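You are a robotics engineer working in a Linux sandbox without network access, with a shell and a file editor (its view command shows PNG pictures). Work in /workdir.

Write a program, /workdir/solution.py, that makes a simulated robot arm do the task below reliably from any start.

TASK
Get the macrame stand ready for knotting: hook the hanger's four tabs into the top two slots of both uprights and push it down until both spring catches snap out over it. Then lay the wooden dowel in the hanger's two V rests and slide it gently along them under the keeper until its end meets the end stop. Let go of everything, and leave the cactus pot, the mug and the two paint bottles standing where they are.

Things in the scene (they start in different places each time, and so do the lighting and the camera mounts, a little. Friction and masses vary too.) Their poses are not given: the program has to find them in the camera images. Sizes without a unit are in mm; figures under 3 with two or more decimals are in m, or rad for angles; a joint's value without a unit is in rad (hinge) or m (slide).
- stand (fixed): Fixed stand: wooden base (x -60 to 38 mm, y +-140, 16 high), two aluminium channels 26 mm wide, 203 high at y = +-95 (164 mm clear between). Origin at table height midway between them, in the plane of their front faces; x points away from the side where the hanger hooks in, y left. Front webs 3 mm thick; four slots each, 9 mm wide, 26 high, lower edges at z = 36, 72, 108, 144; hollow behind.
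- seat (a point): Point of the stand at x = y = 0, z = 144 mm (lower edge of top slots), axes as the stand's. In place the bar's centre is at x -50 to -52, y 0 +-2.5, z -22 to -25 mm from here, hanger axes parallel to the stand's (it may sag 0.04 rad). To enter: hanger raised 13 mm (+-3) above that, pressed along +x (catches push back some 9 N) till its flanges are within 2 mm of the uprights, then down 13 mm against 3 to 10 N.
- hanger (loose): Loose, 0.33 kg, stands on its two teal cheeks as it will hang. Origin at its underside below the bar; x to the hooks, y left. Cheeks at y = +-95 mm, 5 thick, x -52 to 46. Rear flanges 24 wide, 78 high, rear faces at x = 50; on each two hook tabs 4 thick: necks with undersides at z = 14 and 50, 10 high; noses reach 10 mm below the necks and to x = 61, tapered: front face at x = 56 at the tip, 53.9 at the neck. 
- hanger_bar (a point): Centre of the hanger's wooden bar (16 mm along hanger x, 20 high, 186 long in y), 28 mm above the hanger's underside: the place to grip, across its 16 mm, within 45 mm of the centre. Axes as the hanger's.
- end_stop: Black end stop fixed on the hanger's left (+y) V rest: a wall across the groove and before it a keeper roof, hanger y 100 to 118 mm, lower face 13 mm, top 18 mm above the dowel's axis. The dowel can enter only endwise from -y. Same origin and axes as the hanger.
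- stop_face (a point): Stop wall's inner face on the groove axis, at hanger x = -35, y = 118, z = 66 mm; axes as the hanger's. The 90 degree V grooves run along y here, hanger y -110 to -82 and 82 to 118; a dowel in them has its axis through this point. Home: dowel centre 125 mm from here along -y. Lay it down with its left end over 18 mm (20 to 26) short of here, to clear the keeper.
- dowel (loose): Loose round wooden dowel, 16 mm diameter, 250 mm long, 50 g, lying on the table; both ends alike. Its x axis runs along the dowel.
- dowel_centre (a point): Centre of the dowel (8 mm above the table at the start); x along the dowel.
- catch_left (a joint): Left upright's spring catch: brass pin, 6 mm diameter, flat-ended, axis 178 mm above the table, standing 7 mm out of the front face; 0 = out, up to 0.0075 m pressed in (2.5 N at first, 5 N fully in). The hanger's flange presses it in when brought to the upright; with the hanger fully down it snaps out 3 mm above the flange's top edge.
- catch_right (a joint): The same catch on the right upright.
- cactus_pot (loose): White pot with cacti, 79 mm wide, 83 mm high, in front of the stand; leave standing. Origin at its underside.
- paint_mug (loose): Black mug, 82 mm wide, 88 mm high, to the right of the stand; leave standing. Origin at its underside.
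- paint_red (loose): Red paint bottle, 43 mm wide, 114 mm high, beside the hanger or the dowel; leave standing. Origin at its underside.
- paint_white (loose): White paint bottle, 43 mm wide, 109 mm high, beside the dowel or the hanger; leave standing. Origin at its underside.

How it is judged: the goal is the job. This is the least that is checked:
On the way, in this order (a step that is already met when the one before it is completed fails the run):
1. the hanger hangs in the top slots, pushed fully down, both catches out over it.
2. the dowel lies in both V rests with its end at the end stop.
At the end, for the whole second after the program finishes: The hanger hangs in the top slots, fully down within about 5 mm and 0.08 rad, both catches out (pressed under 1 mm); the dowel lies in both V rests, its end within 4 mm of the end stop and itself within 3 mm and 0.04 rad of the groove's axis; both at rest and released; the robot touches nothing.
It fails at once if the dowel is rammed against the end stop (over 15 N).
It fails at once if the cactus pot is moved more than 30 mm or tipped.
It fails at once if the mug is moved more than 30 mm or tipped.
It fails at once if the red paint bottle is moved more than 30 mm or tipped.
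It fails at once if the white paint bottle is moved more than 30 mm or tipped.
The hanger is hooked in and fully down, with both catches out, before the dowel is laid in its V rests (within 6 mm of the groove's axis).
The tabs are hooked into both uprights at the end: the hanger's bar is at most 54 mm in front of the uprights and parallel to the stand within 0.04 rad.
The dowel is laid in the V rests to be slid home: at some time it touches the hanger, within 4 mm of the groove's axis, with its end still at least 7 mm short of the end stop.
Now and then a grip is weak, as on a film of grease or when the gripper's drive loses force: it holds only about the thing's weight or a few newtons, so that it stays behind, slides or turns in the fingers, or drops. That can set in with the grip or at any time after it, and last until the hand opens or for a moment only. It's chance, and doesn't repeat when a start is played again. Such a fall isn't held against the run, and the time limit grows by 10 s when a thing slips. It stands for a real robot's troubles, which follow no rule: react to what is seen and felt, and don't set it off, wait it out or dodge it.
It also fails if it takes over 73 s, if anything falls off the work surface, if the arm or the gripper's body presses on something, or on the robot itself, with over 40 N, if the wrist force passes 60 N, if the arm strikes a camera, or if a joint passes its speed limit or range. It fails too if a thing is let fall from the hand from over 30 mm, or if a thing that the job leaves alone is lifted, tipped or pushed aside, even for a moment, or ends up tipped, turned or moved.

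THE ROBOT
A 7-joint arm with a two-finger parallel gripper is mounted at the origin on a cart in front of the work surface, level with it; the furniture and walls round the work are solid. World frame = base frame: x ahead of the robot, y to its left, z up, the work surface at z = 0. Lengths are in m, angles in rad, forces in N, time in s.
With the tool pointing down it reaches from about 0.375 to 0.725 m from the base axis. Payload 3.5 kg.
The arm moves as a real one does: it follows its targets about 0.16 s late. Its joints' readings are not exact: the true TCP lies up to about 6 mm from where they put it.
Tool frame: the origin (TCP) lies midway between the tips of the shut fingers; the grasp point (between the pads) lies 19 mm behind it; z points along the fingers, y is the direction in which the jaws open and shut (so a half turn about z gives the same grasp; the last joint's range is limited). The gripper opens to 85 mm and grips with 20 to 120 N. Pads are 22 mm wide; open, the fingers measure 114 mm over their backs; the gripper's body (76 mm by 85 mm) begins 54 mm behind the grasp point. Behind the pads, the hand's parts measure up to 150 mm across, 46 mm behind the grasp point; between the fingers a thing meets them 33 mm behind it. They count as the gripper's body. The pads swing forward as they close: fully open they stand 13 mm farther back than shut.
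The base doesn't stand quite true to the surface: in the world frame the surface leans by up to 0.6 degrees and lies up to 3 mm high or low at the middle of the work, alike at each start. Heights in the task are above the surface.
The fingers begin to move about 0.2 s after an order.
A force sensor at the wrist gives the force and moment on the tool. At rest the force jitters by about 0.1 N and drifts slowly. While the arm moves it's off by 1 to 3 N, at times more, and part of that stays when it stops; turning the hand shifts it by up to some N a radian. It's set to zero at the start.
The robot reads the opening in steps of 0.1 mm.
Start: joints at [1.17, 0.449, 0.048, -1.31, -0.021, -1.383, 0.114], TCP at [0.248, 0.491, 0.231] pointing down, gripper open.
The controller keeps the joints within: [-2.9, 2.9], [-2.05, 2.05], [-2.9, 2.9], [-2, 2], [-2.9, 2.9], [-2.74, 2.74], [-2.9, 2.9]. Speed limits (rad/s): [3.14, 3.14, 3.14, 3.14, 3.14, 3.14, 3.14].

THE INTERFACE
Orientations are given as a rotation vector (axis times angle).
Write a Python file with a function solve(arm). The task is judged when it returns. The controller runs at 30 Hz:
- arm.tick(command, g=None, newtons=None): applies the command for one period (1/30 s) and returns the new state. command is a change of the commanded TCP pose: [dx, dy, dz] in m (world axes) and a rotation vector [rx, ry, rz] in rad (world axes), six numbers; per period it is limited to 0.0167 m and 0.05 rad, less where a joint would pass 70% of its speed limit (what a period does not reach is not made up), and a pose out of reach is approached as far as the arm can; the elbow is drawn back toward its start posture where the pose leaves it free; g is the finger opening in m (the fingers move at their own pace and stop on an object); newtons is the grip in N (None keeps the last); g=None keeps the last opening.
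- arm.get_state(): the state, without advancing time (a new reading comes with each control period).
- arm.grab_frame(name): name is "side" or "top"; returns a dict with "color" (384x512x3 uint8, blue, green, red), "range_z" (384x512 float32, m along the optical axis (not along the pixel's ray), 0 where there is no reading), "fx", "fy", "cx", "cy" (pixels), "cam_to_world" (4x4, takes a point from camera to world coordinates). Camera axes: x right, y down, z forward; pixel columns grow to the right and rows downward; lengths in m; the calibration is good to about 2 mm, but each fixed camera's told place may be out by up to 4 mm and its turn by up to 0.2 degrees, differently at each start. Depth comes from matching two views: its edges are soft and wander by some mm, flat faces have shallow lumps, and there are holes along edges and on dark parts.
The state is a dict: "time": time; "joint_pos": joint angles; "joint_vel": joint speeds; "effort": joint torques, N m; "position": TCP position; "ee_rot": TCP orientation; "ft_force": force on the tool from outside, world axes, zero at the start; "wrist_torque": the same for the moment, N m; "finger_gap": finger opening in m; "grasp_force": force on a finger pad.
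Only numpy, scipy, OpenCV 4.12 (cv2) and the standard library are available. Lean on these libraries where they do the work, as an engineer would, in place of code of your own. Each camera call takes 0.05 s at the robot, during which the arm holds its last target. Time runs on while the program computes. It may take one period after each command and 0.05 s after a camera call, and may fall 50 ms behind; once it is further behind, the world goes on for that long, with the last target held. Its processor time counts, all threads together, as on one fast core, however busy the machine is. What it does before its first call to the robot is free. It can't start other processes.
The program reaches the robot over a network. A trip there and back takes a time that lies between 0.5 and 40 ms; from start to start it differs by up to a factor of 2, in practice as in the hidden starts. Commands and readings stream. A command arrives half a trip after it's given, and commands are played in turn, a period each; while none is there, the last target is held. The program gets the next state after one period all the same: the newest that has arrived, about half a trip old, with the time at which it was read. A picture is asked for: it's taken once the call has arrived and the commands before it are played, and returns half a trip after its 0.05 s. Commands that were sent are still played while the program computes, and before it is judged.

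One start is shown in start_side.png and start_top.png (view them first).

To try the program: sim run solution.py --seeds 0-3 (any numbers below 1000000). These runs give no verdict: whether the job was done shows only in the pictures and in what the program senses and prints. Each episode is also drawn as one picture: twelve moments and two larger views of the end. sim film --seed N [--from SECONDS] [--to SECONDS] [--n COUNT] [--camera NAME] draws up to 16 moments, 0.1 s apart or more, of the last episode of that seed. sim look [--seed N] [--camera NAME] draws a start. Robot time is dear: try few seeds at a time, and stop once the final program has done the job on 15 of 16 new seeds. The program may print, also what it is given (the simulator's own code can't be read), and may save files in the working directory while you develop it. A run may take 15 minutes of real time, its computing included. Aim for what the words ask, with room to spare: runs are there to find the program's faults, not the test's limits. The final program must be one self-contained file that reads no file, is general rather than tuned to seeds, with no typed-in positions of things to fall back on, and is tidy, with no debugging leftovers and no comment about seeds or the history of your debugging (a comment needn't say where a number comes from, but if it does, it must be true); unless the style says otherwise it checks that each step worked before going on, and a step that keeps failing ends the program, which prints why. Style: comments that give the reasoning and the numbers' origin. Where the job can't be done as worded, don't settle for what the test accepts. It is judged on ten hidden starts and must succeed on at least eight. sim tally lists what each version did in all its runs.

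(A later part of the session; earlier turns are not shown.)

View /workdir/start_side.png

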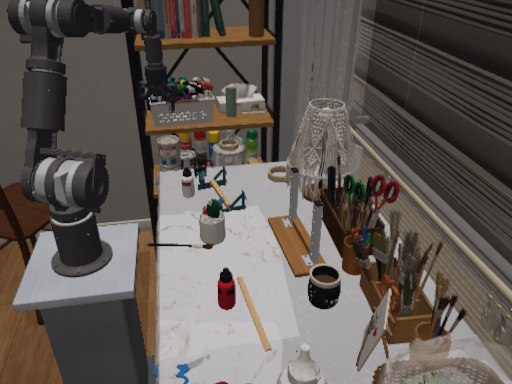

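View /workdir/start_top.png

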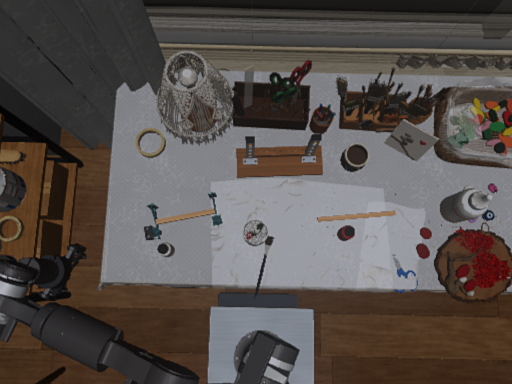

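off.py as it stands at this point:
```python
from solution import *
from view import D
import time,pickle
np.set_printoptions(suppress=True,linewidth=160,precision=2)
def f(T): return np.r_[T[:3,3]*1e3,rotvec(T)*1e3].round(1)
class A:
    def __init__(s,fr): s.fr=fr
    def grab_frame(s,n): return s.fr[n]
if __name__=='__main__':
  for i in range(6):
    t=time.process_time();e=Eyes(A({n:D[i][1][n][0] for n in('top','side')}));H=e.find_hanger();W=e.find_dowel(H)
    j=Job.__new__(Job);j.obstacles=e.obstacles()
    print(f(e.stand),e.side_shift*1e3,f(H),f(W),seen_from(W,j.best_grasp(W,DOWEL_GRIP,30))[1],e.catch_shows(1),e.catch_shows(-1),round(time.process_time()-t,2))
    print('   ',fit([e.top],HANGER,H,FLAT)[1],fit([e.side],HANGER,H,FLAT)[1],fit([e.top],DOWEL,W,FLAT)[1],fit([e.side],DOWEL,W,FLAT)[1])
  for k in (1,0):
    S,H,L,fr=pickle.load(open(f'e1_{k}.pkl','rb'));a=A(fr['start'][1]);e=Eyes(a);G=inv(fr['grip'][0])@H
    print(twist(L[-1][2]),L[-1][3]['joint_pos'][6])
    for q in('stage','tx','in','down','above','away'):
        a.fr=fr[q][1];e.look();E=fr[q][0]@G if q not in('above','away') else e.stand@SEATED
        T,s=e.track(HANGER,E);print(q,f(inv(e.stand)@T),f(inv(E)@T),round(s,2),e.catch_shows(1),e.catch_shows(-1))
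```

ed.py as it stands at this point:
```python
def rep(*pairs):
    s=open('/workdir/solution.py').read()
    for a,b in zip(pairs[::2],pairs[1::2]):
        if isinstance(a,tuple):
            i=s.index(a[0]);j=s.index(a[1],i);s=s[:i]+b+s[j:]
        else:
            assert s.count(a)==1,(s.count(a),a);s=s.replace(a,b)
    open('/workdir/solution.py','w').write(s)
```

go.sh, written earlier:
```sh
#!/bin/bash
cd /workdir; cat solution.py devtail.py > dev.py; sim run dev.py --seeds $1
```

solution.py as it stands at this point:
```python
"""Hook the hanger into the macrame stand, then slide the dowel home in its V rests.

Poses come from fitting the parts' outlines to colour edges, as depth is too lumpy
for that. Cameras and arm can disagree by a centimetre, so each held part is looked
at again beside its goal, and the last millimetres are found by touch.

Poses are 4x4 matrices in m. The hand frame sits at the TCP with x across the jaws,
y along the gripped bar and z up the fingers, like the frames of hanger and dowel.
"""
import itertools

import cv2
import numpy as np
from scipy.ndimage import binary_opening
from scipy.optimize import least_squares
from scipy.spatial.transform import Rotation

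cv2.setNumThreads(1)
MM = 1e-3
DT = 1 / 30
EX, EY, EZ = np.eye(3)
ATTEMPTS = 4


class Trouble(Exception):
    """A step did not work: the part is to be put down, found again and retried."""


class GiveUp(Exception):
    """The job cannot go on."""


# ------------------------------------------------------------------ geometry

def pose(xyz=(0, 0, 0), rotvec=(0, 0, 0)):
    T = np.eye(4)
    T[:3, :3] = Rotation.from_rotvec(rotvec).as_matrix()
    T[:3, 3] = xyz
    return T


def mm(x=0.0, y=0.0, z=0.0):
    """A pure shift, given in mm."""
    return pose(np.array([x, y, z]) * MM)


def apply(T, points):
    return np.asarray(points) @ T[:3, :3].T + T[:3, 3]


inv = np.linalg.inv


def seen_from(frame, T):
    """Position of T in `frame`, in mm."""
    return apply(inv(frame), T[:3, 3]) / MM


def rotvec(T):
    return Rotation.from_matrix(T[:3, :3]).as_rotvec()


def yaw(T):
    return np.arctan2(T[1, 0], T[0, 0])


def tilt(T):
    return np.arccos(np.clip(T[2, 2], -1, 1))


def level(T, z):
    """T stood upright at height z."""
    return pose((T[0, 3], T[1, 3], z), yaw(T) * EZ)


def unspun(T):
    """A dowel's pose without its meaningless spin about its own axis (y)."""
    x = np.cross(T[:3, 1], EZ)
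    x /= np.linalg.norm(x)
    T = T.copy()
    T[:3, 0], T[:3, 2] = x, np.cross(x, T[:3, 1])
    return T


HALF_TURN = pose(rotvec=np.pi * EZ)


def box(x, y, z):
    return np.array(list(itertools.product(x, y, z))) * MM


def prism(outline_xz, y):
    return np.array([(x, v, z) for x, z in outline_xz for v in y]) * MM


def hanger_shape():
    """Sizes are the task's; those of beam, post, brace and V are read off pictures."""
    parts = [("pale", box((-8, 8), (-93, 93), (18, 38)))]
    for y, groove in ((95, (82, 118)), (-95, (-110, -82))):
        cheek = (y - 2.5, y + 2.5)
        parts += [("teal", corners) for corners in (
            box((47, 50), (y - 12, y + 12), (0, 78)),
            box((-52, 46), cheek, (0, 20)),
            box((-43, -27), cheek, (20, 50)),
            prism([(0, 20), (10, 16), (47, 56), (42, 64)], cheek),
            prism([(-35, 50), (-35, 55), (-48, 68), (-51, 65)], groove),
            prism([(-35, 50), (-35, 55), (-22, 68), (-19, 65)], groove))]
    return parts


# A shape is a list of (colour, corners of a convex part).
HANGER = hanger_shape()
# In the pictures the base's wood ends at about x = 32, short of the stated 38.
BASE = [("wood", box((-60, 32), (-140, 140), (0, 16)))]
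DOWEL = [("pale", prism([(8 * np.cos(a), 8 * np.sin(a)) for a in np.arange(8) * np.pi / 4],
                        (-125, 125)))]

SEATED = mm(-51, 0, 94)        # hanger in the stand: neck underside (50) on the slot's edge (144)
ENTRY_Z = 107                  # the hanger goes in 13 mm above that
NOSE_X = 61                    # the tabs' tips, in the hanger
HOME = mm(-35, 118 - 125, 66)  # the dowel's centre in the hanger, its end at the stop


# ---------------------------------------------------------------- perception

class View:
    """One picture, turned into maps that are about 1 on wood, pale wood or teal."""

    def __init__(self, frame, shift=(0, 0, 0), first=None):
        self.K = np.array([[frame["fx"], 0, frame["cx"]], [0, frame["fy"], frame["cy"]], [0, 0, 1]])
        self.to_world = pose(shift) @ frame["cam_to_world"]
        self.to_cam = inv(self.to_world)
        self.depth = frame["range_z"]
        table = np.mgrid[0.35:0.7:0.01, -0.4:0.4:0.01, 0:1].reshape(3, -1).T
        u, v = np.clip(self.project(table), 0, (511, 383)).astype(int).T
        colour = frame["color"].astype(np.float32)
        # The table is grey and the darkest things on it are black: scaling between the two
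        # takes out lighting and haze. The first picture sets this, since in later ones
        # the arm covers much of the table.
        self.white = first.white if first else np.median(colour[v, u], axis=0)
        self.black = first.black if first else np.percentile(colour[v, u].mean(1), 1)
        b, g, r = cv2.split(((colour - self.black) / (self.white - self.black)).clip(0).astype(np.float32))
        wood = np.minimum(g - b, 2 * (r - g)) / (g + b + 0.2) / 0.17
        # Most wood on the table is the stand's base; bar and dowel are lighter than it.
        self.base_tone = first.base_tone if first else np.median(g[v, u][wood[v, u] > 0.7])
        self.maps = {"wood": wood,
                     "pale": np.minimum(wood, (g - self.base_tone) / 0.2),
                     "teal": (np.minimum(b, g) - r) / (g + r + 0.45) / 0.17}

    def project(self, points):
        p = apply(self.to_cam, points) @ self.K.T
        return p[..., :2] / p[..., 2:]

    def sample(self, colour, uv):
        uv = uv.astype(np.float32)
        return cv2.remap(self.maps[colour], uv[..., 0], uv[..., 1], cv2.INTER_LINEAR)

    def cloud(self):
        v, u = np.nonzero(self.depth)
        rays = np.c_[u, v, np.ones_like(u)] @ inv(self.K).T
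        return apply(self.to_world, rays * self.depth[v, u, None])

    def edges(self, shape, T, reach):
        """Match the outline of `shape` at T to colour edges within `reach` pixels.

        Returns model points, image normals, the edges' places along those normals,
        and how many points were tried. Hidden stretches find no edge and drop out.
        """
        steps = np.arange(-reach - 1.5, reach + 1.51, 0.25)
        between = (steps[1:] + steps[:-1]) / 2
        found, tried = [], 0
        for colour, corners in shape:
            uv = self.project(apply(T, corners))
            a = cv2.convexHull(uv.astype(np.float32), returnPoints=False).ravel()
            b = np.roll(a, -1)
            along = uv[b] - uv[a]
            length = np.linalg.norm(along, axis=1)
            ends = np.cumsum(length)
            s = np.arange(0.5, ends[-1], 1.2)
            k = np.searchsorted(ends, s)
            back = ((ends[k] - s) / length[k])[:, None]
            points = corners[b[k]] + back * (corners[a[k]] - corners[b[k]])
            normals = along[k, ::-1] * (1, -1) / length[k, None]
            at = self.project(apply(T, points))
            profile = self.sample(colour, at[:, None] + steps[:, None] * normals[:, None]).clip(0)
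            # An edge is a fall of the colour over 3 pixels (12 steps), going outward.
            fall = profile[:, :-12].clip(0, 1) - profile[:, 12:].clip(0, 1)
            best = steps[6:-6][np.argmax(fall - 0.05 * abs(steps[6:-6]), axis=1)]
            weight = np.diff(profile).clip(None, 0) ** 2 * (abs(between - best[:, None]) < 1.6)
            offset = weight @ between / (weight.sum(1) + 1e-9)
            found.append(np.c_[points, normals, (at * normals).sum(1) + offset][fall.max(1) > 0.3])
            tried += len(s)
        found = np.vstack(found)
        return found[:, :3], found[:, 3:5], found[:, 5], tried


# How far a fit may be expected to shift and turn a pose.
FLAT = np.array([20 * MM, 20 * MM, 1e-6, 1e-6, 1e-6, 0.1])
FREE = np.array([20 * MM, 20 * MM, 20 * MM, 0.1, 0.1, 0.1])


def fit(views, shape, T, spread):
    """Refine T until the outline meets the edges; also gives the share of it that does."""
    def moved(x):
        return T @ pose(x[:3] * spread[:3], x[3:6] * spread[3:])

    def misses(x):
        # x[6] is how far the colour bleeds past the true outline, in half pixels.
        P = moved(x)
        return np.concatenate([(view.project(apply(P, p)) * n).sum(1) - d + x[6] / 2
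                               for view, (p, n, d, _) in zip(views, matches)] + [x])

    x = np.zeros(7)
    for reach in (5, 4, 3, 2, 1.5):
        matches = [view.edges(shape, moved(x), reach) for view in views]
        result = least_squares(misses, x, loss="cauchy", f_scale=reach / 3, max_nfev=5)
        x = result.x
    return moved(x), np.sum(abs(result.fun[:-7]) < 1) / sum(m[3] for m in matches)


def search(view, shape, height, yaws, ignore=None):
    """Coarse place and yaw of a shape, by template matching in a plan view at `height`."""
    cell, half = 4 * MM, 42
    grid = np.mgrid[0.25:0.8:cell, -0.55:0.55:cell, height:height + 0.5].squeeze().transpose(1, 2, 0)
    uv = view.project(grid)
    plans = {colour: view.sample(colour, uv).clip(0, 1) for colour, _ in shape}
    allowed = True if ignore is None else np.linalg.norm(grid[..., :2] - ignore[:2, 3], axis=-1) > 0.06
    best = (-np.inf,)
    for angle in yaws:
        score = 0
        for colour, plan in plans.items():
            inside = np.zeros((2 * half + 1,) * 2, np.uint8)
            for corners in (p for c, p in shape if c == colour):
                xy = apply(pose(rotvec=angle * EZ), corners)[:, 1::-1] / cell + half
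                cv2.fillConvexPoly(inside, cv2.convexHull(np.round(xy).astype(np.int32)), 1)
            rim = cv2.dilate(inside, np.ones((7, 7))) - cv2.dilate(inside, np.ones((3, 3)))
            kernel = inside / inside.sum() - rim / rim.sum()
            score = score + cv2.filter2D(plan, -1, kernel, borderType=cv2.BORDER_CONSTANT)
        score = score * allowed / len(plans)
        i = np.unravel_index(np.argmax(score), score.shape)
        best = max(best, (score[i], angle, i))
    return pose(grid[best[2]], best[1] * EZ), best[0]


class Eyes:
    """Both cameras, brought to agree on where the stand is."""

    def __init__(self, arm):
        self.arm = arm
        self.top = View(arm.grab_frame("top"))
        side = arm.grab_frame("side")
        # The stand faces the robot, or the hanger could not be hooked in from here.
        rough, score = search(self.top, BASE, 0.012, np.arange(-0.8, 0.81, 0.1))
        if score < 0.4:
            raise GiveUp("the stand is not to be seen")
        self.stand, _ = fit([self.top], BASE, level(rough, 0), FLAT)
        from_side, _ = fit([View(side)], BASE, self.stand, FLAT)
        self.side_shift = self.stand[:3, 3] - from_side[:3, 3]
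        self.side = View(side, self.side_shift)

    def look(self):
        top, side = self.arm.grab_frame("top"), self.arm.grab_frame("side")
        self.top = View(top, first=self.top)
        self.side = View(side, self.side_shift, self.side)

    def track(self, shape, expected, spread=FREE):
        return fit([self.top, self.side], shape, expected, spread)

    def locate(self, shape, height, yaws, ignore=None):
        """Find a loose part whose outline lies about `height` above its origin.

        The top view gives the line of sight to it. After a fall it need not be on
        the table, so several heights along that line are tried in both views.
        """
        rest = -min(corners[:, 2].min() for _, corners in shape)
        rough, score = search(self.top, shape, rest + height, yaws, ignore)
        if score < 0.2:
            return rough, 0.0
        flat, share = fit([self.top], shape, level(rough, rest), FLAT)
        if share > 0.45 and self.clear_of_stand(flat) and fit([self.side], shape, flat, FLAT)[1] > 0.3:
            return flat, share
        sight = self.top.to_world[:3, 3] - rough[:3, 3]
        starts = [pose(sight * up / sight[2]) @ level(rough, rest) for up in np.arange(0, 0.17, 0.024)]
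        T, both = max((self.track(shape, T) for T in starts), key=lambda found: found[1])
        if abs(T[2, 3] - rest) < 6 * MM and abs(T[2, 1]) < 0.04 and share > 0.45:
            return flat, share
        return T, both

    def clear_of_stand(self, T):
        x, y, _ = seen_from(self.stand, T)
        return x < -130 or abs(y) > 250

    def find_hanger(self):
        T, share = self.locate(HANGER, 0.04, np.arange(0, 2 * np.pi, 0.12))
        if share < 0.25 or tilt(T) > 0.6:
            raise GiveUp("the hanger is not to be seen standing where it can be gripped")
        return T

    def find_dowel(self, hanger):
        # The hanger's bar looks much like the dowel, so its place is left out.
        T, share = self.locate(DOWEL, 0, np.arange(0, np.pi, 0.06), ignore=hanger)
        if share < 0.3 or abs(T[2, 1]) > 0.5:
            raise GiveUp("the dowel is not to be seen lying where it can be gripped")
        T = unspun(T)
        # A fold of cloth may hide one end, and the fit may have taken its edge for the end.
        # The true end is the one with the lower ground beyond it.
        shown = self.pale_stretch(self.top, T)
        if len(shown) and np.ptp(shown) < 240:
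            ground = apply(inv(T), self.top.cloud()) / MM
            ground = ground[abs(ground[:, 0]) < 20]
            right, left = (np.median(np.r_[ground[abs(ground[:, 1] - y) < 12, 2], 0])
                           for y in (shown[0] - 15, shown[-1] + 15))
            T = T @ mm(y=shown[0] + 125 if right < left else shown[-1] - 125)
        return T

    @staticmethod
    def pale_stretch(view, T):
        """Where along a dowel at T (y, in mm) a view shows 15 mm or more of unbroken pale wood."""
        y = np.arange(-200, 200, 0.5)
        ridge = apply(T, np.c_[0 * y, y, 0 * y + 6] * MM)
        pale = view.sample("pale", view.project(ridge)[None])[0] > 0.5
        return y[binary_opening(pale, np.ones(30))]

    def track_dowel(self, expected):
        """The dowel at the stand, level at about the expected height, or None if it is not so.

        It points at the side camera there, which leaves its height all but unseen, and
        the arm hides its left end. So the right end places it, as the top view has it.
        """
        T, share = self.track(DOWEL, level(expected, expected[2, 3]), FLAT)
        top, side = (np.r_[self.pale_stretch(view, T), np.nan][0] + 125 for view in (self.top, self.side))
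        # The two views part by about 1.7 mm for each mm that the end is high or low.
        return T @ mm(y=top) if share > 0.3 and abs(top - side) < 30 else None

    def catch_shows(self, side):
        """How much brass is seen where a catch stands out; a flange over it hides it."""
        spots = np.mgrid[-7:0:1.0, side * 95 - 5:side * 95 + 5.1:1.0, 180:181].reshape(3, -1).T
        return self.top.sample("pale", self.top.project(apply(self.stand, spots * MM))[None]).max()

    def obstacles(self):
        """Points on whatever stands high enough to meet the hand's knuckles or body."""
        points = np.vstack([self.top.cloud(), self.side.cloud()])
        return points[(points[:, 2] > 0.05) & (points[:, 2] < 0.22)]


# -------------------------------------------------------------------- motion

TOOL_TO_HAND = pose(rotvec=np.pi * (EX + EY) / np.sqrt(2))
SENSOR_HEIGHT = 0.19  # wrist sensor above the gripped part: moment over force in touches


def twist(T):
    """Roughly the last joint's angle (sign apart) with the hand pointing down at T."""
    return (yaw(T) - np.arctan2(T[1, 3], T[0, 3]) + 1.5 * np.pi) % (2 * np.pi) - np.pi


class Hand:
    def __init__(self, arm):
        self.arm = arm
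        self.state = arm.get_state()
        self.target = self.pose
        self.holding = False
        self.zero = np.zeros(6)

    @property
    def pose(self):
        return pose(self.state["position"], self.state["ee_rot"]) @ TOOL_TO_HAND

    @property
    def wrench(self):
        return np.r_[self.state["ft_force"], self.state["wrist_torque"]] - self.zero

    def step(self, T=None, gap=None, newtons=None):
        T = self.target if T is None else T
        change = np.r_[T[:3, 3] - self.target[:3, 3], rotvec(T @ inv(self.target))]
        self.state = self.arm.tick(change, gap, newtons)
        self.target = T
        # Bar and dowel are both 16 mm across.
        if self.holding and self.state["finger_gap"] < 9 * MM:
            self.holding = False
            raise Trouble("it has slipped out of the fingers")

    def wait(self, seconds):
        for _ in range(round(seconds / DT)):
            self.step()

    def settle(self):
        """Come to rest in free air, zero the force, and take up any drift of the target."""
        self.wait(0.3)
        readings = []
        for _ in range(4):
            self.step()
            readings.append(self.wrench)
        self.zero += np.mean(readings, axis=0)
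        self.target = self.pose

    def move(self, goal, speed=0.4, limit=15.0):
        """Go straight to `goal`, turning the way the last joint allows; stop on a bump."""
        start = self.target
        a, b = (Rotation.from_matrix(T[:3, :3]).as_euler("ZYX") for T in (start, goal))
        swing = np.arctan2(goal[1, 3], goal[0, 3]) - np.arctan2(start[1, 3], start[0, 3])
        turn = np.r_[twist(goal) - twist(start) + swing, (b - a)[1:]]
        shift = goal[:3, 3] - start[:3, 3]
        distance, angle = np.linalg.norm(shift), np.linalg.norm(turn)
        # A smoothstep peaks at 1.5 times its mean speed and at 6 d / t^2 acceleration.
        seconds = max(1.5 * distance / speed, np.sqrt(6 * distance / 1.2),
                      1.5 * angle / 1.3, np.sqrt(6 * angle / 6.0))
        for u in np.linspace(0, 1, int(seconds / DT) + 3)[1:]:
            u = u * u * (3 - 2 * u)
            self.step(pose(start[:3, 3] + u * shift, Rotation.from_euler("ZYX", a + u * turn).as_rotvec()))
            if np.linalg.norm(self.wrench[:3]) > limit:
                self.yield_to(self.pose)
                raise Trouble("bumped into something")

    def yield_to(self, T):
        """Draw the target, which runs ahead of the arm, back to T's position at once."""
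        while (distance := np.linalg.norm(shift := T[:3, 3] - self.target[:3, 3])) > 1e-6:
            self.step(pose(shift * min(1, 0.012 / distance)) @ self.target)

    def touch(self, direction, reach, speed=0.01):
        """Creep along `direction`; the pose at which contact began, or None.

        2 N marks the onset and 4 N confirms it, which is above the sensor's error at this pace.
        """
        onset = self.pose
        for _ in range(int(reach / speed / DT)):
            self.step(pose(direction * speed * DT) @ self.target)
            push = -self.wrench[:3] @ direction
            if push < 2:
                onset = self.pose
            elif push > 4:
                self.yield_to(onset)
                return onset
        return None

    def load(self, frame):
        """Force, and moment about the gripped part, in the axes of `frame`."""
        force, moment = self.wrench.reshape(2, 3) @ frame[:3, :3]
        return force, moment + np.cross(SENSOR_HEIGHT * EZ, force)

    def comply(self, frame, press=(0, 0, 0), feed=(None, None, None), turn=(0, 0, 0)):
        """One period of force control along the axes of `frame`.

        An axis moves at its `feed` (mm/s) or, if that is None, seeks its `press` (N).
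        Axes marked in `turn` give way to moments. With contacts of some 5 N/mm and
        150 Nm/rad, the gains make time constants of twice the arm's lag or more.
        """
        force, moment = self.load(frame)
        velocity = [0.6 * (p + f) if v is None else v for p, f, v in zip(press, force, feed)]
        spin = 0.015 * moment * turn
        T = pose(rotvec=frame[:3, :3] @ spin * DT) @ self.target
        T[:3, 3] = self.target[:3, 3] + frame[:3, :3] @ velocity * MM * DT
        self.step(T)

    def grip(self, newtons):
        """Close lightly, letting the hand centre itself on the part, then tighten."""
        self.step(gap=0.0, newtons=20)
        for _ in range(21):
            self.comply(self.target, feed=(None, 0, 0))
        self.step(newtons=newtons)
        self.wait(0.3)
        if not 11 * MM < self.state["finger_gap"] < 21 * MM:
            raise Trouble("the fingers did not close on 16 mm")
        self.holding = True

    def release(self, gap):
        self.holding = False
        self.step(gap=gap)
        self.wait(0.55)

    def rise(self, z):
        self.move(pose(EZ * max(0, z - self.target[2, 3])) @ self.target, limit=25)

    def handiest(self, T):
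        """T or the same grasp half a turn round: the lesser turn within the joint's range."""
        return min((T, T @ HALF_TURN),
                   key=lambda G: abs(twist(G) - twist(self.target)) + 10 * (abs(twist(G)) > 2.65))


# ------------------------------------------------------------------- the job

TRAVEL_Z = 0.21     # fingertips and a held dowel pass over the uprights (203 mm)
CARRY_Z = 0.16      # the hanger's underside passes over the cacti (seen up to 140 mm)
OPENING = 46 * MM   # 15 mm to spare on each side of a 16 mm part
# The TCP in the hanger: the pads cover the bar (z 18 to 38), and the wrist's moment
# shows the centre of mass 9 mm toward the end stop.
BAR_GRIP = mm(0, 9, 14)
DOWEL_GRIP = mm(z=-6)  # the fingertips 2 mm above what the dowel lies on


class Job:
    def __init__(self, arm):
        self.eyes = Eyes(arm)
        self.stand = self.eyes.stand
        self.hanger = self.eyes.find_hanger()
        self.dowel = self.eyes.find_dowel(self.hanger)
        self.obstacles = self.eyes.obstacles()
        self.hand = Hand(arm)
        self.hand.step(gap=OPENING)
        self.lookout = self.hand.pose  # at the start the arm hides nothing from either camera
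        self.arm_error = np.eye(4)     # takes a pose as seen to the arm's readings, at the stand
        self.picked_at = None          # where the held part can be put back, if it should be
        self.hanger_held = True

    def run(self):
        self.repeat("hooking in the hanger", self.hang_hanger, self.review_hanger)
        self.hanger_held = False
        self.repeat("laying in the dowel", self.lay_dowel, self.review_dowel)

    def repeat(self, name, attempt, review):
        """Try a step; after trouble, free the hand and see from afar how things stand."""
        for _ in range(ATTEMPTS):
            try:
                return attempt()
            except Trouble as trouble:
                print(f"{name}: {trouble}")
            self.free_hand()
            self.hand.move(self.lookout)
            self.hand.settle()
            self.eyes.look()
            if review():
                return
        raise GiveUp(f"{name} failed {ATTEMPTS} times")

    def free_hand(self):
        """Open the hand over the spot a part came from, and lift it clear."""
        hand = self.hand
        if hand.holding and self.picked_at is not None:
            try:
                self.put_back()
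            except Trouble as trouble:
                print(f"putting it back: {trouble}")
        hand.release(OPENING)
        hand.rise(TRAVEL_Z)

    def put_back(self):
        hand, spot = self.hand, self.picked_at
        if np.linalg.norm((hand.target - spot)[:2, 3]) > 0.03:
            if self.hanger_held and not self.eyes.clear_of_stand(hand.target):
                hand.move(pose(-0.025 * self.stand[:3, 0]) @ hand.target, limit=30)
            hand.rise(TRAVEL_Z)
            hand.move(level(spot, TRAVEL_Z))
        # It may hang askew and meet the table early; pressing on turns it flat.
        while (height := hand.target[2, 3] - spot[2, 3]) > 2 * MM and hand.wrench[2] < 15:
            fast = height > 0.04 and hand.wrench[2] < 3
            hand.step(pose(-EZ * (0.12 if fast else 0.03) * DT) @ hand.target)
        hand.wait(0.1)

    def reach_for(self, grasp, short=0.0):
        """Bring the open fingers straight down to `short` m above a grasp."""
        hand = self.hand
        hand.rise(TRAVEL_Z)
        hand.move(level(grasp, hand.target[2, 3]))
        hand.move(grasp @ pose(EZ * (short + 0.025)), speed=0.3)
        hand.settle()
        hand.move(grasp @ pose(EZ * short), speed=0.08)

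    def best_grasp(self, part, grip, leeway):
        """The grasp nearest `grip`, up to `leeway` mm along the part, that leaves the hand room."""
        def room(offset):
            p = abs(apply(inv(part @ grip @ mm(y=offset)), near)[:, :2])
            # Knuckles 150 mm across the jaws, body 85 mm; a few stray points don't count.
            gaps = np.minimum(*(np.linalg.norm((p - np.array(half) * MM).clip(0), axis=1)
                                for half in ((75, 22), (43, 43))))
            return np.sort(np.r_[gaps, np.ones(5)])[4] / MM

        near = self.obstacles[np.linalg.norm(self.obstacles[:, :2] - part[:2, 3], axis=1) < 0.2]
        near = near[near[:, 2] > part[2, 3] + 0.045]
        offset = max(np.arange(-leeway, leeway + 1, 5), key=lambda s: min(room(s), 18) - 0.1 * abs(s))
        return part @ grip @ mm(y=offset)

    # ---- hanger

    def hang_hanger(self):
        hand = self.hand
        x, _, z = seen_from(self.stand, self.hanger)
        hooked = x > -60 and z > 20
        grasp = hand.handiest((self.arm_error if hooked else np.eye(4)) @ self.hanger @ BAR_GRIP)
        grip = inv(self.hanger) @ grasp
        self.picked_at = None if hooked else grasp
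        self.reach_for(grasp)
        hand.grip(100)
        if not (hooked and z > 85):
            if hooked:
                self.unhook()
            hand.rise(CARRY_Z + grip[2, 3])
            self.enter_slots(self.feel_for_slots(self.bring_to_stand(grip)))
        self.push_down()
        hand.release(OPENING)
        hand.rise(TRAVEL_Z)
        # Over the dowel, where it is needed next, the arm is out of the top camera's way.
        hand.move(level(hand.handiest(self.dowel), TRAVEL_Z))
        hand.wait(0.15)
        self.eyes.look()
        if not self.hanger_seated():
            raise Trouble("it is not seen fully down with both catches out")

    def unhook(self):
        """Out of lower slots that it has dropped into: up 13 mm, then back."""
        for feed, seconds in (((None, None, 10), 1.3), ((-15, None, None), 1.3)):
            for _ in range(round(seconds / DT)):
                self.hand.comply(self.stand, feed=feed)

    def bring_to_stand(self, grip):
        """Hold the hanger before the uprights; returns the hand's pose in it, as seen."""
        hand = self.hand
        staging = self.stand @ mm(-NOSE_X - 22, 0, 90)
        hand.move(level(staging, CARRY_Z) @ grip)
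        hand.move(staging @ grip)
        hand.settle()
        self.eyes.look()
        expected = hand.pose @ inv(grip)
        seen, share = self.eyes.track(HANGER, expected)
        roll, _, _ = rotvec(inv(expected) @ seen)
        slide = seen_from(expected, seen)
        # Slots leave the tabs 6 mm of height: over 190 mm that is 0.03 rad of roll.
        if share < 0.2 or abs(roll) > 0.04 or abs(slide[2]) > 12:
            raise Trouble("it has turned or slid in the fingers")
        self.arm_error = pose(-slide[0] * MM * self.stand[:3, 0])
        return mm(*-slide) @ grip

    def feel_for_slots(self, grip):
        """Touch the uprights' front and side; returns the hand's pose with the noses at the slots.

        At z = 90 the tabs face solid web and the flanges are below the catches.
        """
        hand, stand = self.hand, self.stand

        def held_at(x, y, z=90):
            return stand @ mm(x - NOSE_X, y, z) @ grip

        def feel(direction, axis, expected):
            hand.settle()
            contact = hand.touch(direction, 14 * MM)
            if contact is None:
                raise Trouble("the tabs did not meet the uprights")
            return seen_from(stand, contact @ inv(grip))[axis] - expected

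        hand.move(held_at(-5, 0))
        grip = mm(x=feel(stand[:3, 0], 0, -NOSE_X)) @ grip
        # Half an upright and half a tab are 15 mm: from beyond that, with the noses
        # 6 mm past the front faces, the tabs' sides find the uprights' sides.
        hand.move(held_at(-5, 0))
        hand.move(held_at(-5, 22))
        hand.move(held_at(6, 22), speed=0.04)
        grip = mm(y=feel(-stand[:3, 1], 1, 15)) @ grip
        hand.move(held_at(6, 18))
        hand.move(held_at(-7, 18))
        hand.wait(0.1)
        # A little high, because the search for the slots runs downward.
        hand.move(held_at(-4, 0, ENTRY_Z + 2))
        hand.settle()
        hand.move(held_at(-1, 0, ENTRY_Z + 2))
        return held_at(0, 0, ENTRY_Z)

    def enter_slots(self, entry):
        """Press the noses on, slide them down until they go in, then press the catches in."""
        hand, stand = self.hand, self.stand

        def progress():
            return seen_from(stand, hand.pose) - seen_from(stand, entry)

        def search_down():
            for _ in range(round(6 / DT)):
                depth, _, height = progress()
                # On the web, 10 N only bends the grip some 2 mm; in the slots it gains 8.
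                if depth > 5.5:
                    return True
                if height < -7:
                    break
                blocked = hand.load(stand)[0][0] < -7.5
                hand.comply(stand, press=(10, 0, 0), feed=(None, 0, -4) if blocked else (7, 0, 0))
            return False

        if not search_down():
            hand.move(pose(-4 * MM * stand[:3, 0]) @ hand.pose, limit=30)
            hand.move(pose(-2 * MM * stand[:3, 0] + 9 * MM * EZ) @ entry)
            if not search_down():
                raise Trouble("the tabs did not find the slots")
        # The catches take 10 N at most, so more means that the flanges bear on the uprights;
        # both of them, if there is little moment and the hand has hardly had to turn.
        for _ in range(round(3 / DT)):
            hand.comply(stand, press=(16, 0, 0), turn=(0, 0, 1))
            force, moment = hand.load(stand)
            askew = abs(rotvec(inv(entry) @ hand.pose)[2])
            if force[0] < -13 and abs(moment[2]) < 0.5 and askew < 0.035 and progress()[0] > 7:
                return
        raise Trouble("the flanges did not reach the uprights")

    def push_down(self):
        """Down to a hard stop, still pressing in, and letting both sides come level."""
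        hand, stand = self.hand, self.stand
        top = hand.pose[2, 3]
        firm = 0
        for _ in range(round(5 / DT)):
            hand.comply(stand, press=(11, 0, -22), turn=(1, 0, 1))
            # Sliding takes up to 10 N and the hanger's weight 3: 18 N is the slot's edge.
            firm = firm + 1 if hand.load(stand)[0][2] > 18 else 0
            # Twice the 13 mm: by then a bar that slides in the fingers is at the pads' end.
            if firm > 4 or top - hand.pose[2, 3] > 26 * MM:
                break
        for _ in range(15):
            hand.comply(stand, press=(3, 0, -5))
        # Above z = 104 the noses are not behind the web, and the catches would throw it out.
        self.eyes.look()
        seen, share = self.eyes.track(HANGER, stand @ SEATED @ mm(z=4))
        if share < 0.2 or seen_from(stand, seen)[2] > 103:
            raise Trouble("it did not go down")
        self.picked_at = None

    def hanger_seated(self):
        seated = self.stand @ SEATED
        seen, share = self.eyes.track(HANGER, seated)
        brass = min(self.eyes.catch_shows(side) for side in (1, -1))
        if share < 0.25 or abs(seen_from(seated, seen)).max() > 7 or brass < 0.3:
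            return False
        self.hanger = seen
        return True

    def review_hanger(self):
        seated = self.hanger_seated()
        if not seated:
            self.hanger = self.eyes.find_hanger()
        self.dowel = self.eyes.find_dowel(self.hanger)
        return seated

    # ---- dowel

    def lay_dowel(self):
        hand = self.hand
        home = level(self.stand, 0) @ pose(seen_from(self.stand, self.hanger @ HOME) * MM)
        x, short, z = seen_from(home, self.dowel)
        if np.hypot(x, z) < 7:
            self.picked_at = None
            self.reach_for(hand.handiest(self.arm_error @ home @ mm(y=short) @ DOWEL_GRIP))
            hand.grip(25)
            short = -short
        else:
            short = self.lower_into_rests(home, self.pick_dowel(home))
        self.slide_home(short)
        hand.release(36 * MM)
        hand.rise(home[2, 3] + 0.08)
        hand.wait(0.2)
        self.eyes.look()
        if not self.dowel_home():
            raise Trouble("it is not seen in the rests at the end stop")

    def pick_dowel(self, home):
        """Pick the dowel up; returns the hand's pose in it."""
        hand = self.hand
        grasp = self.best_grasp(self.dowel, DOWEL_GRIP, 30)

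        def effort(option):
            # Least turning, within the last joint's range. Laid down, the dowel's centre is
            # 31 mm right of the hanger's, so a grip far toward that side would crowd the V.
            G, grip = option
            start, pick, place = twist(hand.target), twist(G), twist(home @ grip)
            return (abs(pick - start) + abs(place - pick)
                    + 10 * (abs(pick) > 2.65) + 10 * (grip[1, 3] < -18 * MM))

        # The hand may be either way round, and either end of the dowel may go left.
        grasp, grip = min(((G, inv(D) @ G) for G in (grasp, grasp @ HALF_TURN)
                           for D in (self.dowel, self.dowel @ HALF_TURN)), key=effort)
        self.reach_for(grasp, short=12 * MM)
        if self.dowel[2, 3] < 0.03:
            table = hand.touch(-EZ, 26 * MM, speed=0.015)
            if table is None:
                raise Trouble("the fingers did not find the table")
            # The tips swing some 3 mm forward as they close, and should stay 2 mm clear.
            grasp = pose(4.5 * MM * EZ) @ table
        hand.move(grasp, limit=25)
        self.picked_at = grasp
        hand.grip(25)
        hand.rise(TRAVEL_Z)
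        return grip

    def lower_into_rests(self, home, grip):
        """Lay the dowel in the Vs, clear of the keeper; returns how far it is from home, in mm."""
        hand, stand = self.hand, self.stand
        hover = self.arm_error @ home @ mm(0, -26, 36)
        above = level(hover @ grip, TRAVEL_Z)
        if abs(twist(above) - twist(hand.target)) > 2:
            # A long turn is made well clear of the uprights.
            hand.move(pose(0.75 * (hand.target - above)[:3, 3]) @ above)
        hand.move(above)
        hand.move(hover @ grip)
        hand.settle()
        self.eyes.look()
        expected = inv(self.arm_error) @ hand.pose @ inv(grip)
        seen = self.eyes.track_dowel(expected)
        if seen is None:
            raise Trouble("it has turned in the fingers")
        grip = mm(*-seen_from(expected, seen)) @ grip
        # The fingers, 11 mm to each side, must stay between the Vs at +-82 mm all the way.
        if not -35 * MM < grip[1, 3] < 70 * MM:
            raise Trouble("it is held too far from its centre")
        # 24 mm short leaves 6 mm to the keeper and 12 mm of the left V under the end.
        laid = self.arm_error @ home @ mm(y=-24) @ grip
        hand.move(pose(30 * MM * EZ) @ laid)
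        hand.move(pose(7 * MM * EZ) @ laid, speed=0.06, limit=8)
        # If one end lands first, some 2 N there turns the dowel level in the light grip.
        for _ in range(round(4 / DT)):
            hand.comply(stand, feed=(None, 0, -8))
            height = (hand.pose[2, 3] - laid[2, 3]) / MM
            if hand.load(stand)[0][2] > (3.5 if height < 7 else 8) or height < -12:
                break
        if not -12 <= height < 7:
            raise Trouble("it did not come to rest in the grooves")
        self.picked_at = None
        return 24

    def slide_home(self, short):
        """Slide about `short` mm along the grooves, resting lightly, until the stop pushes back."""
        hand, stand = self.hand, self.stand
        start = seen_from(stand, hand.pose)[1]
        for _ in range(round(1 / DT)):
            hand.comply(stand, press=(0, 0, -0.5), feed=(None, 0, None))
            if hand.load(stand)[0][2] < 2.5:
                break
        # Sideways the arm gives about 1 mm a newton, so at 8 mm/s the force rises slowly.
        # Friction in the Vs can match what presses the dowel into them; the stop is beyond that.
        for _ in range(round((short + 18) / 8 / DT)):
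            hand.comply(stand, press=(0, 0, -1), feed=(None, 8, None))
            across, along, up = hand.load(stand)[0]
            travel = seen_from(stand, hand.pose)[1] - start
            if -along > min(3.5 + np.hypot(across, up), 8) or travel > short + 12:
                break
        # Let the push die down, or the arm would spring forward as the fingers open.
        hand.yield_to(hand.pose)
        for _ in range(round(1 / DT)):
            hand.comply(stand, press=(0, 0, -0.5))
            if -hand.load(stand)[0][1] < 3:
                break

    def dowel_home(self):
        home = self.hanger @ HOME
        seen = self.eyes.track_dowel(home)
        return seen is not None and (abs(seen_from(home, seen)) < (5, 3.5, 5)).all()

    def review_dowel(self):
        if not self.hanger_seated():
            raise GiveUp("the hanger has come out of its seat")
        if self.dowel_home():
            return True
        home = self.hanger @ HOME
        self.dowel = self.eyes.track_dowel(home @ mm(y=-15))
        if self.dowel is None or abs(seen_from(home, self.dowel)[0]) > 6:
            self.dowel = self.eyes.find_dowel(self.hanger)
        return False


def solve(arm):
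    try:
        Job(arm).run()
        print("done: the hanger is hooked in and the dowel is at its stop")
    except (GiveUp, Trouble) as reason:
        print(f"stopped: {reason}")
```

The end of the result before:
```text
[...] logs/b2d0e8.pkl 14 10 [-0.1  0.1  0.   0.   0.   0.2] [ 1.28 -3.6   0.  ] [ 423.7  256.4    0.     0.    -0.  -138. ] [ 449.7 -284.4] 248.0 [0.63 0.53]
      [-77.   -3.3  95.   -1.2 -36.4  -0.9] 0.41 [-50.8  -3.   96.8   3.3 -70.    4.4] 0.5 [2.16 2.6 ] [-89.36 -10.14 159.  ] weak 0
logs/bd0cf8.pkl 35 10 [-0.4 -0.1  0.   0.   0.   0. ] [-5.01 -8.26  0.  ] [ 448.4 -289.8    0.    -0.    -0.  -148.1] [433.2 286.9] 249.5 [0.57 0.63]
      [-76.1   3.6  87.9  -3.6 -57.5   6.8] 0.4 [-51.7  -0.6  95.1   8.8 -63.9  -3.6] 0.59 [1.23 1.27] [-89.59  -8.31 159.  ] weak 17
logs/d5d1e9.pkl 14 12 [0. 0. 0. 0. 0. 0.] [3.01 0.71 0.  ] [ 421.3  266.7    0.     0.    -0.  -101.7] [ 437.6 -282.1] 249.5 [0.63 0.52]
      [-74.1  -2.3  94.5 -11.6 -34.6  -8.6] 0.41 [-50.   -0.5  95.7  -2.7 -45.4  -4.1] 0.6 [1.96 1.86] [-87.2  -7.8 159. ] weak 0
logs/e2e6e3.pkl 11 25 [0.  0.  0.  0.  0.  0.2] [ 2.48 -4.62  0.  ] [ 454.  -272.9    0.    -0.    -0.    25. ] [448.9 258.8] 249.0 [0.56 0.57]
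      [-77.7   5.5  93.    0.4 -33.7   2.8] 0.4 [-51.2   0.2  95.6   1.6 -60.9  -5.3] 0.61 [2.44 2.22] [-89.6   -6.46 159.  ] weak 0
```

```bash
cd /workdir; python3 - <<'E'
import pickle,numpy as np
S,L,FR,EV=pickle.load(open('logs/bd0cf8.pkl','rb'))
for l in L:
    s=l[2]
    if s['grasp_force']<15 and s['finger_gap']<.0165: print(l[0],round(s['time'],2),s['grasp_force'],s['finger_gap'],s['ft_force'].round(1))
E
cat > off4.py <<'E'
from off import *
import glob,solution
PINS=[("pale",box((-7,0),(y-3,y+3),(175,181))) for y in(95,-95)]
R={0:[],1:[],2:[]}
for n in sorted(glob.glob('logs/*.pkl')):
    S,L,FR,EV=pickle.load(open(n,'rb'))
    P=[(FR[i][0],{FR[i][1]:FR[i][2],FR[i+1][1]:FR[i+1][2]}) for i in range(0,len(FR)-1,2)]
    o=[]
    for k in(0,1,2):
      a=A(P[0][1]);e=Eyes(a)
      if k:
        v=View(P[0][1]['side']);T=fit([v],BASE,e.stand,FLAT)[0]
        T,sh=fit([v],BASE+PINS*(3 if k==1 else 8),T,FLAT);e.side_shift=e.stand[:3,3]-T[:3,3]
      for t,fr in P[2:3]:
        a.fr=fr;e.look();T,s=e.track(HANGER,S@SEATED)
        if s>.3:o+=[f(inv(S)@T)[:5]];R[k].append(o[-1])
    print(n,*o)
for k in R: print(np.mean(R[k],0),np.std(R[k],0))
E
python3 off4.py
```

```text
hang_hanger 22.31 12.060755342245102 0.015805 [-0.3 -0.7 -1. ]
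slide_home 38.39 8.347393423318863 0.015478 [-0.1 -1.3 -0.2]
slide_home 38.42 4.041468501091003 0.015696 [-0.1 -1.2 -0.3]
slide_home 38.46 3.7482868507504463 0.015696 [-0.1 -1.3 -0.2]
slide_home 38.49 3.747715651988983 0.015696 [-0.3 -0.9 -0.1]
slide_home 38.52 3.7482736632227898 0.015696 [-0.3 -1.  -0.3]
slide_home 38.56 3.553137481212616 0.015805 [-0.3 -1.  -0.5]
slide_home 38.59 3.554818332195282 0.015805 [-0.2 -1.1 -0.3]
slide_home 38.62 3.5295074433088303 0.015805 [-0.2 -1.1 -0.1]
slide_home 38.66 3.5289304330945015 0.015805 [-0.  -1.2 -0.1]
slide_home 38.69 3.5266143456101418 0.015805 [ 0.1 -1.3 -0. ]
slide_home 38.73 3.5245095938444138 0.015805 [ 0.2 -1.3  0.1]
slide_home 38.76 3.5239996388554573 0.015805 [-0.  -1.3  0. ]
slide_home 38.79 3.524065464735031 0.015805 [-0.1 -1.2 -0.2]
slide_home 38.83 3.523634299635887 0.015805 [ 0.  -1.5 -0.1]
slide_home 38.86 3.5237057134509087 0.015805 [ 0.1 -1.2  0.1]
slide_home 38.89 3.524133525788784 0.015805 [ 0.1 -1.3 -0.1]
logs/2c1a49.pkl
logs/3d403f.pkl [-50.7  -1.4  94.4   3.8 -64.3] [-50.7  -1.4  94.5   3.6 -62.5] [-50.5  -1.6  94.7   2.2 -60.5]
logs/5b2580.pkl [-49.1  -1.3  95.2   0.7 -66.9] [-49.2  -1.3  95.    0.8 -68.5] [-49.3  -1.3  94.9   1.  -69. ]
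logs/5d7629.pkl [-49.6   0.   94.6   8.6 -89. ] [-49.5  -0.   94.2   8.9 -87.8] [-49.4  -0.1  94.1   8.4 -87. ]
logs/7c5454.pkl [-50.   -1.8  95.    6.7 -75.2] [-49.9  -1.8  95.1   6.9 -76. ] [-50.1  -1.8  95.6   5.7 -73.5]
logs/802cf2.pkl [-51.   -0.7  98.6   5.3 -89.2] [-50.1  -1.1  95.    8.7 -74.5] [-50.   -1.2  95.    7.5 -69.9]
logs/9a869d.pkl [-51.   -1.2  95.8  13.2 -75.8] [-51.   -1.2  95.8  13.  -75. ] [-50.9  -1.3  95.3  12.2 -70. ]
logs/a7bcf5.pkl [-50.1  -0.7  95.6  11.8 -73.2] [-49.5  -0.6  95.9  11.9 -71.9] [-49.4  -0.6  95.7  11.9 -71.9]
logs/b2d0e8.pkl [-50.8  -3.   96.8   3.3 -70. ] [-50.5  -3.   97.2   3.  -69.2] [-50.4  -3.   97.1   3.9 -68.3]
logs/bd0cf8.pkl [-51.7  -0.6  95.1   8.8 -63.9] [-51.7  -0.7  95.3   8.6 -63.8] [-50.7  -0.8  95.6   7.1 -58.1]
logs/d5d1e9.pkl [-50.   -0.5  95.7  -2.7 -45.4] [-50.2  -0.5  95.1  -1.4 -48. ] [-50.1  -0.5  94.8  -1.4 -47.8]
logs/e2e6e3.pkl [-51.2   0.2  95.6   1.6 -60.9] [-50.8   0.2  95.3   1.5 -58.6] [-50.7   0.2  95.1   1.5 -58.9]
[-50.47  -1.    95.67   5.55 -70.35] [ 0.74  0.85  1.11  4.61 11.93]
[-50.28  -1.04  95.31   5.95 -68.71] [0.71 0.85 0.76 4.51 9.98]
[-50.14  -1.09  95.26   5.45 -66.81] [0.54 0.84 0.73 4.24 9.75]
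```

```bash
cd /workdir; python3 - <<'E'
from ed import rep
rep('''DOWEL = [("pale"''','''CATCHES = [("pale", box((-7, 0), (y - 3, y + 3), (175, 181))) for y in (95, -95)]
DOWEL = [("pale"''',
'''        from_side, _ = fit([View(side)], BASE, self.stand, FLAT)
''','''        # From the side the mug can hide an end of the base. The catches make up for
        # that; they are so small that each is counted several times.
        view = View(side)
        from_side, _ = fit([view], BASE, self.stand, FLAT)
        from_side, _ = fit([view], BASE + 8 * CATCHES, from_side, FLAT)
''',
('    def grip(self','    def release'),'''    def grip(self, newtons):
        """Close lightly, letting the hand centre itself on the part, then tighten."""
        for _ in range(2):
            self.step(gap=0.0, newtons=20)
            for _ in range(20):
                self.comply(self.target, feed=(None, 0, 0))
            self.step(newtons=newtons)
            self.wait(0.3)
            if self.state["grasp_force"] > newtons / 2 and 11 * MM < self.state["finger_gap"] < 21 * MM:
                self.holding = newtons
                return
            self.release(OPENING)
        raise Trouble("the fingers did not close firmly on 16 mm")

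    def check_grip(self):
        if self.state["grasp_force"] < self.holding / 2:
            raise Trouble("the grip has lost its force")

''',
'''        self.holding = False
        self.zero''','''        self.holding = 0  # the grip on a held part, in N
        self.zero''',
'''            self.holding = False
            raise''','''            self.holding = 0
            raise''',
'''        self.holding = False
        self.step(gap=gap)''','''        self.holding = 0
        self.step(gap=gap)''',
'''OPENING = 46 * MM   # 15 mm to spare on each side of a 16 mm part
''','',
'''moment over force in touches
''','''moment over force in touches
OPENING = 46 * MM     # 15 mm to spare on each side of a 16 mm part
''',
'''        hand.move(level(staging, CARRY_Z) @ grip)
        hand.move(staging @ grip)
        hand.settle()
''','''        hand.check_grip()
        hand.move(level(staging, CARRY_Z) @ grip)
        hand.move(staging @ grip)
        hand.settle()
        hand.check_grip()
''',
'''        # Slots leave the tabs 6 mm of height: over 190 mm that is 0.03 rad of roll.
        if share < 0.2 or abs(roll) > 0.04''','''        # The slots take 0.03 rad of roll (6 mm in 190), and the view may be out by as much.
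        if share < 0.2 or abs(roll) > 0.06''',
'''        hand.move(held_at(-4, 0, ENTRY_Z + 2))
        hand.settle()
        hand.move(held_at(-1, 0, ENTRY_Z + 2))
''','''        hand.move(held_at(-4, 0, ENTRY_Z + 3))
        hand.settle()
        hand.check_grip()
        hand.move(held_at(-2, 0, ENTRY_Z + 3))
''',
'''            hand.rise(TRAVEL_Z)
            hand.move(level(spot, TRAVEL_Z))''','''            hand.rise(CARRY_Z + spot[2, 3] if self.hanger_held else TRAVEL_Z)
            hand.move(level(spot, hand.target[2, 3]))''',
'self.hand.move(self.lookout)','self.hand.move(self.lookout, speed=0.46)',
'hand.move(level(grasp, hand.target[2, 3]))','hand.move(level(grasp, hand.target[2, 3]), speed=0.46)',
)
E
./go.sh 8-17 > r.txt; grep -v -e catch_sh -e ' track (' -e locate -e touch -e best_ r.txt
```

```text
seed 8: ran (46.01 s, 0.88 s of it while the program computed)
  peaks (forces smoothed over 0.04 s; joint_speed as a share of its limit): {'wrist_N': 28.91, 'joint_speed': 0.46}
  printed:
    done: the hanger is hooked in and the dowel is at its stop
    LOG 2c1a49
     35.0 track_dowel [-1.6  -2.11 -0.01]
     44.5 track_dowel [ 0.68 -0.3  -0.04]
seed 9: ran (65.58 s, 0.81 s of it while the program computed)
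  peaks (forces smoothed over 0.04 s; joint_speed as a share of its limit): {'wrist_N': 26.7, 'joint_speed': 0.34}
  printed:
    laying in the dowel: it did not come to rest in the grooves
    done: the hanger is hooked in and the dowel is at its stop
    LOG 802cf2
     32.1 track_dowel [-0.05 -5.5   0.  ]
     45.9 track_dowel None
     45.9 track_dowel None
     55.3 track_dowel [-0.19 -5.39 -0.  ]
     64.1 track_dowel [ 2.5   0.39 -0.2 ]
seed 10: ran (45.75 s, 0.52 s of it while the program computed)
  peaks (forces smoothed over 0.04 s; joint_speed as a share of its limit): {'wrist_N': 29.78, 'joint_speed': 0.42}
  printed:
    done: the hanger is hooked in and the dowel is at its stop
    LOG a7bcf5
     35.1 track_dowel [-1.57  9.35  0.  ]
     44.3 track_dowel [ 1.09  0.76 -0.1 ]
seed 11: ran (42.55 s, 0.57 s of it while the program computed)
  peaks (forces smoothed over 0.04 s; joint_speed as a share of its limit): {'wrist_N': 26.8, 'joint_speed': 0.32}
  printed:
    done: the hanger is hooked in and the dowel is at its stop
    LOG 7c5454
     31.9 track_dowel [ 1.07 -2.6   0.  ]
     41.1 track_dowel [ 2.53  0.87 -0.18]
seed 12: ran (68.61 s, 1.2 s of it while the program computed)
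  peaks (forces smoothed over 0.04 s; joint_speed as a share of its limit): {'wrist_N': 28.65, 'joint_speed': 0.29}
  printed:
    laying in the dowel: bumped into something
    laying in the dowel: bumped into something
    laying in the dowel: bumped into something
    laying in the dowel: bumped into something
    stopped: laying in the dowel failed 4 times
    LOG a4d9b3
     32.6 track_dowel None
     32.6 track_dowel None
     44.1 track_dowel None
     44.1 track_dowel None
     55.5 track_dowel None
     55.5 track_dowel None
     67.0 track_dowel None
     67.0 track_dowel None
seed 13: ran (43.41 s, 0.53 s of it while the program computed)
  peaks (forces smoothed over 0.04 s; joint_speed as a share of its limit): {'wrist_N': 22.36, 'joint_speed': 0.35}
  printed:
    done: the hanger is hooked in and the dowel is at its stop
    LOG 5e70f0
     32.7 track_dowel [-1.65 -7.54 -0.  ]
     42.0 track_dowel [ 0.16  0.22 -0.01]
seed 14: ran (45.07 s, 0.39 s of it while the program computed)
  peaks (forces smoothed over 0.04 s; joint_speed as a share of its limit): {'wrist_N': 26.83, 'joint_speed': 0.34}
  printed:
    done: the hanger is hooked in and the dowel is at its stop
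    LOG d094cf
     34.8 track_dowel [-2.01  6.68  0.01]
     43.6 track_dowel [ 0.49  0.04 -0.03]
seed 15: stopped at 73.00 s: out of time (73.0 s, 0.67 s of it while the program computed)
  peaks (forces smoothed over 0.04 s; joint_speed as a share of its limit): {'wrist_N': 27.67, 'joint_speed': 0.51}
  printed:
    laying in the dowel: it has turned in the fingers
    laying in the dowel: it has turned in the fingers
    laying in the dowel: it has turned in the fingers
    LOG c19c97
     30.4 track_dowel None
     39.5 track_dowel None
     39.5 track_dowel None
     50.6 track_dowel None
     60.1 track_dowel None
     60.1 track_dowel None
     71.2 track_dowel None
seed 16: ran (42.3 s, 0.46 s of it while the program computed)
  peaks (forces smoothed over 0.04 s; joint_speed as a share of its limit): {'wrist_N': 29.61, 'joint_speed': 0.45}
  printed:
    done: the hanger is hooked in and the dowel is at its stop
    LOG 58394a
     32.3 track_dowel [-1.52 -3.66 -0.  ]
     40.9 track_dowel [ 1.2   0.26 -0.08]
seed 17: ran (44.46 s, 0.55 s of it while the program computed)
  peaks (forces smoothed over 0.04 s; joint_speed as a share of its limit): {'wrist_N': 26.91, 'joint_speed': 0.4}
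  printed:
    done: the hanger is hooked in and the dowel is at its stop
    LOG 15e510
     34.1 track_dowel [-1.77  5.4   0.01]
     43.0 track_dowel [ 0.56  0.47 -0.03]
seed 8 drawn, picture: /workdir/pics/film_32_8.png
seed 9 drawn, picture: /workdir/pics/film_32_9.png
seed 10 drawn, picture: /workdir/pics/film_32_10.png
seed 11 drawn, picture: /workdir/pics/film_32_11.png
seed 12 drawn, picture: /workdir/pics/film_32_12.png
seed 13 drawn, picture: /workdir/pics/film_32_13.png
seed 14 drawn, picture: /workdir/pics/film_32_14.png
seed 15 drawn, picture: /workdir/pics/film_32_15.png
seed 16 drawn, picture: /workdir/pics/film_32_16.png
seed 17 drawn, picture: /workdir/pics/film_32_17.png
10 run
```

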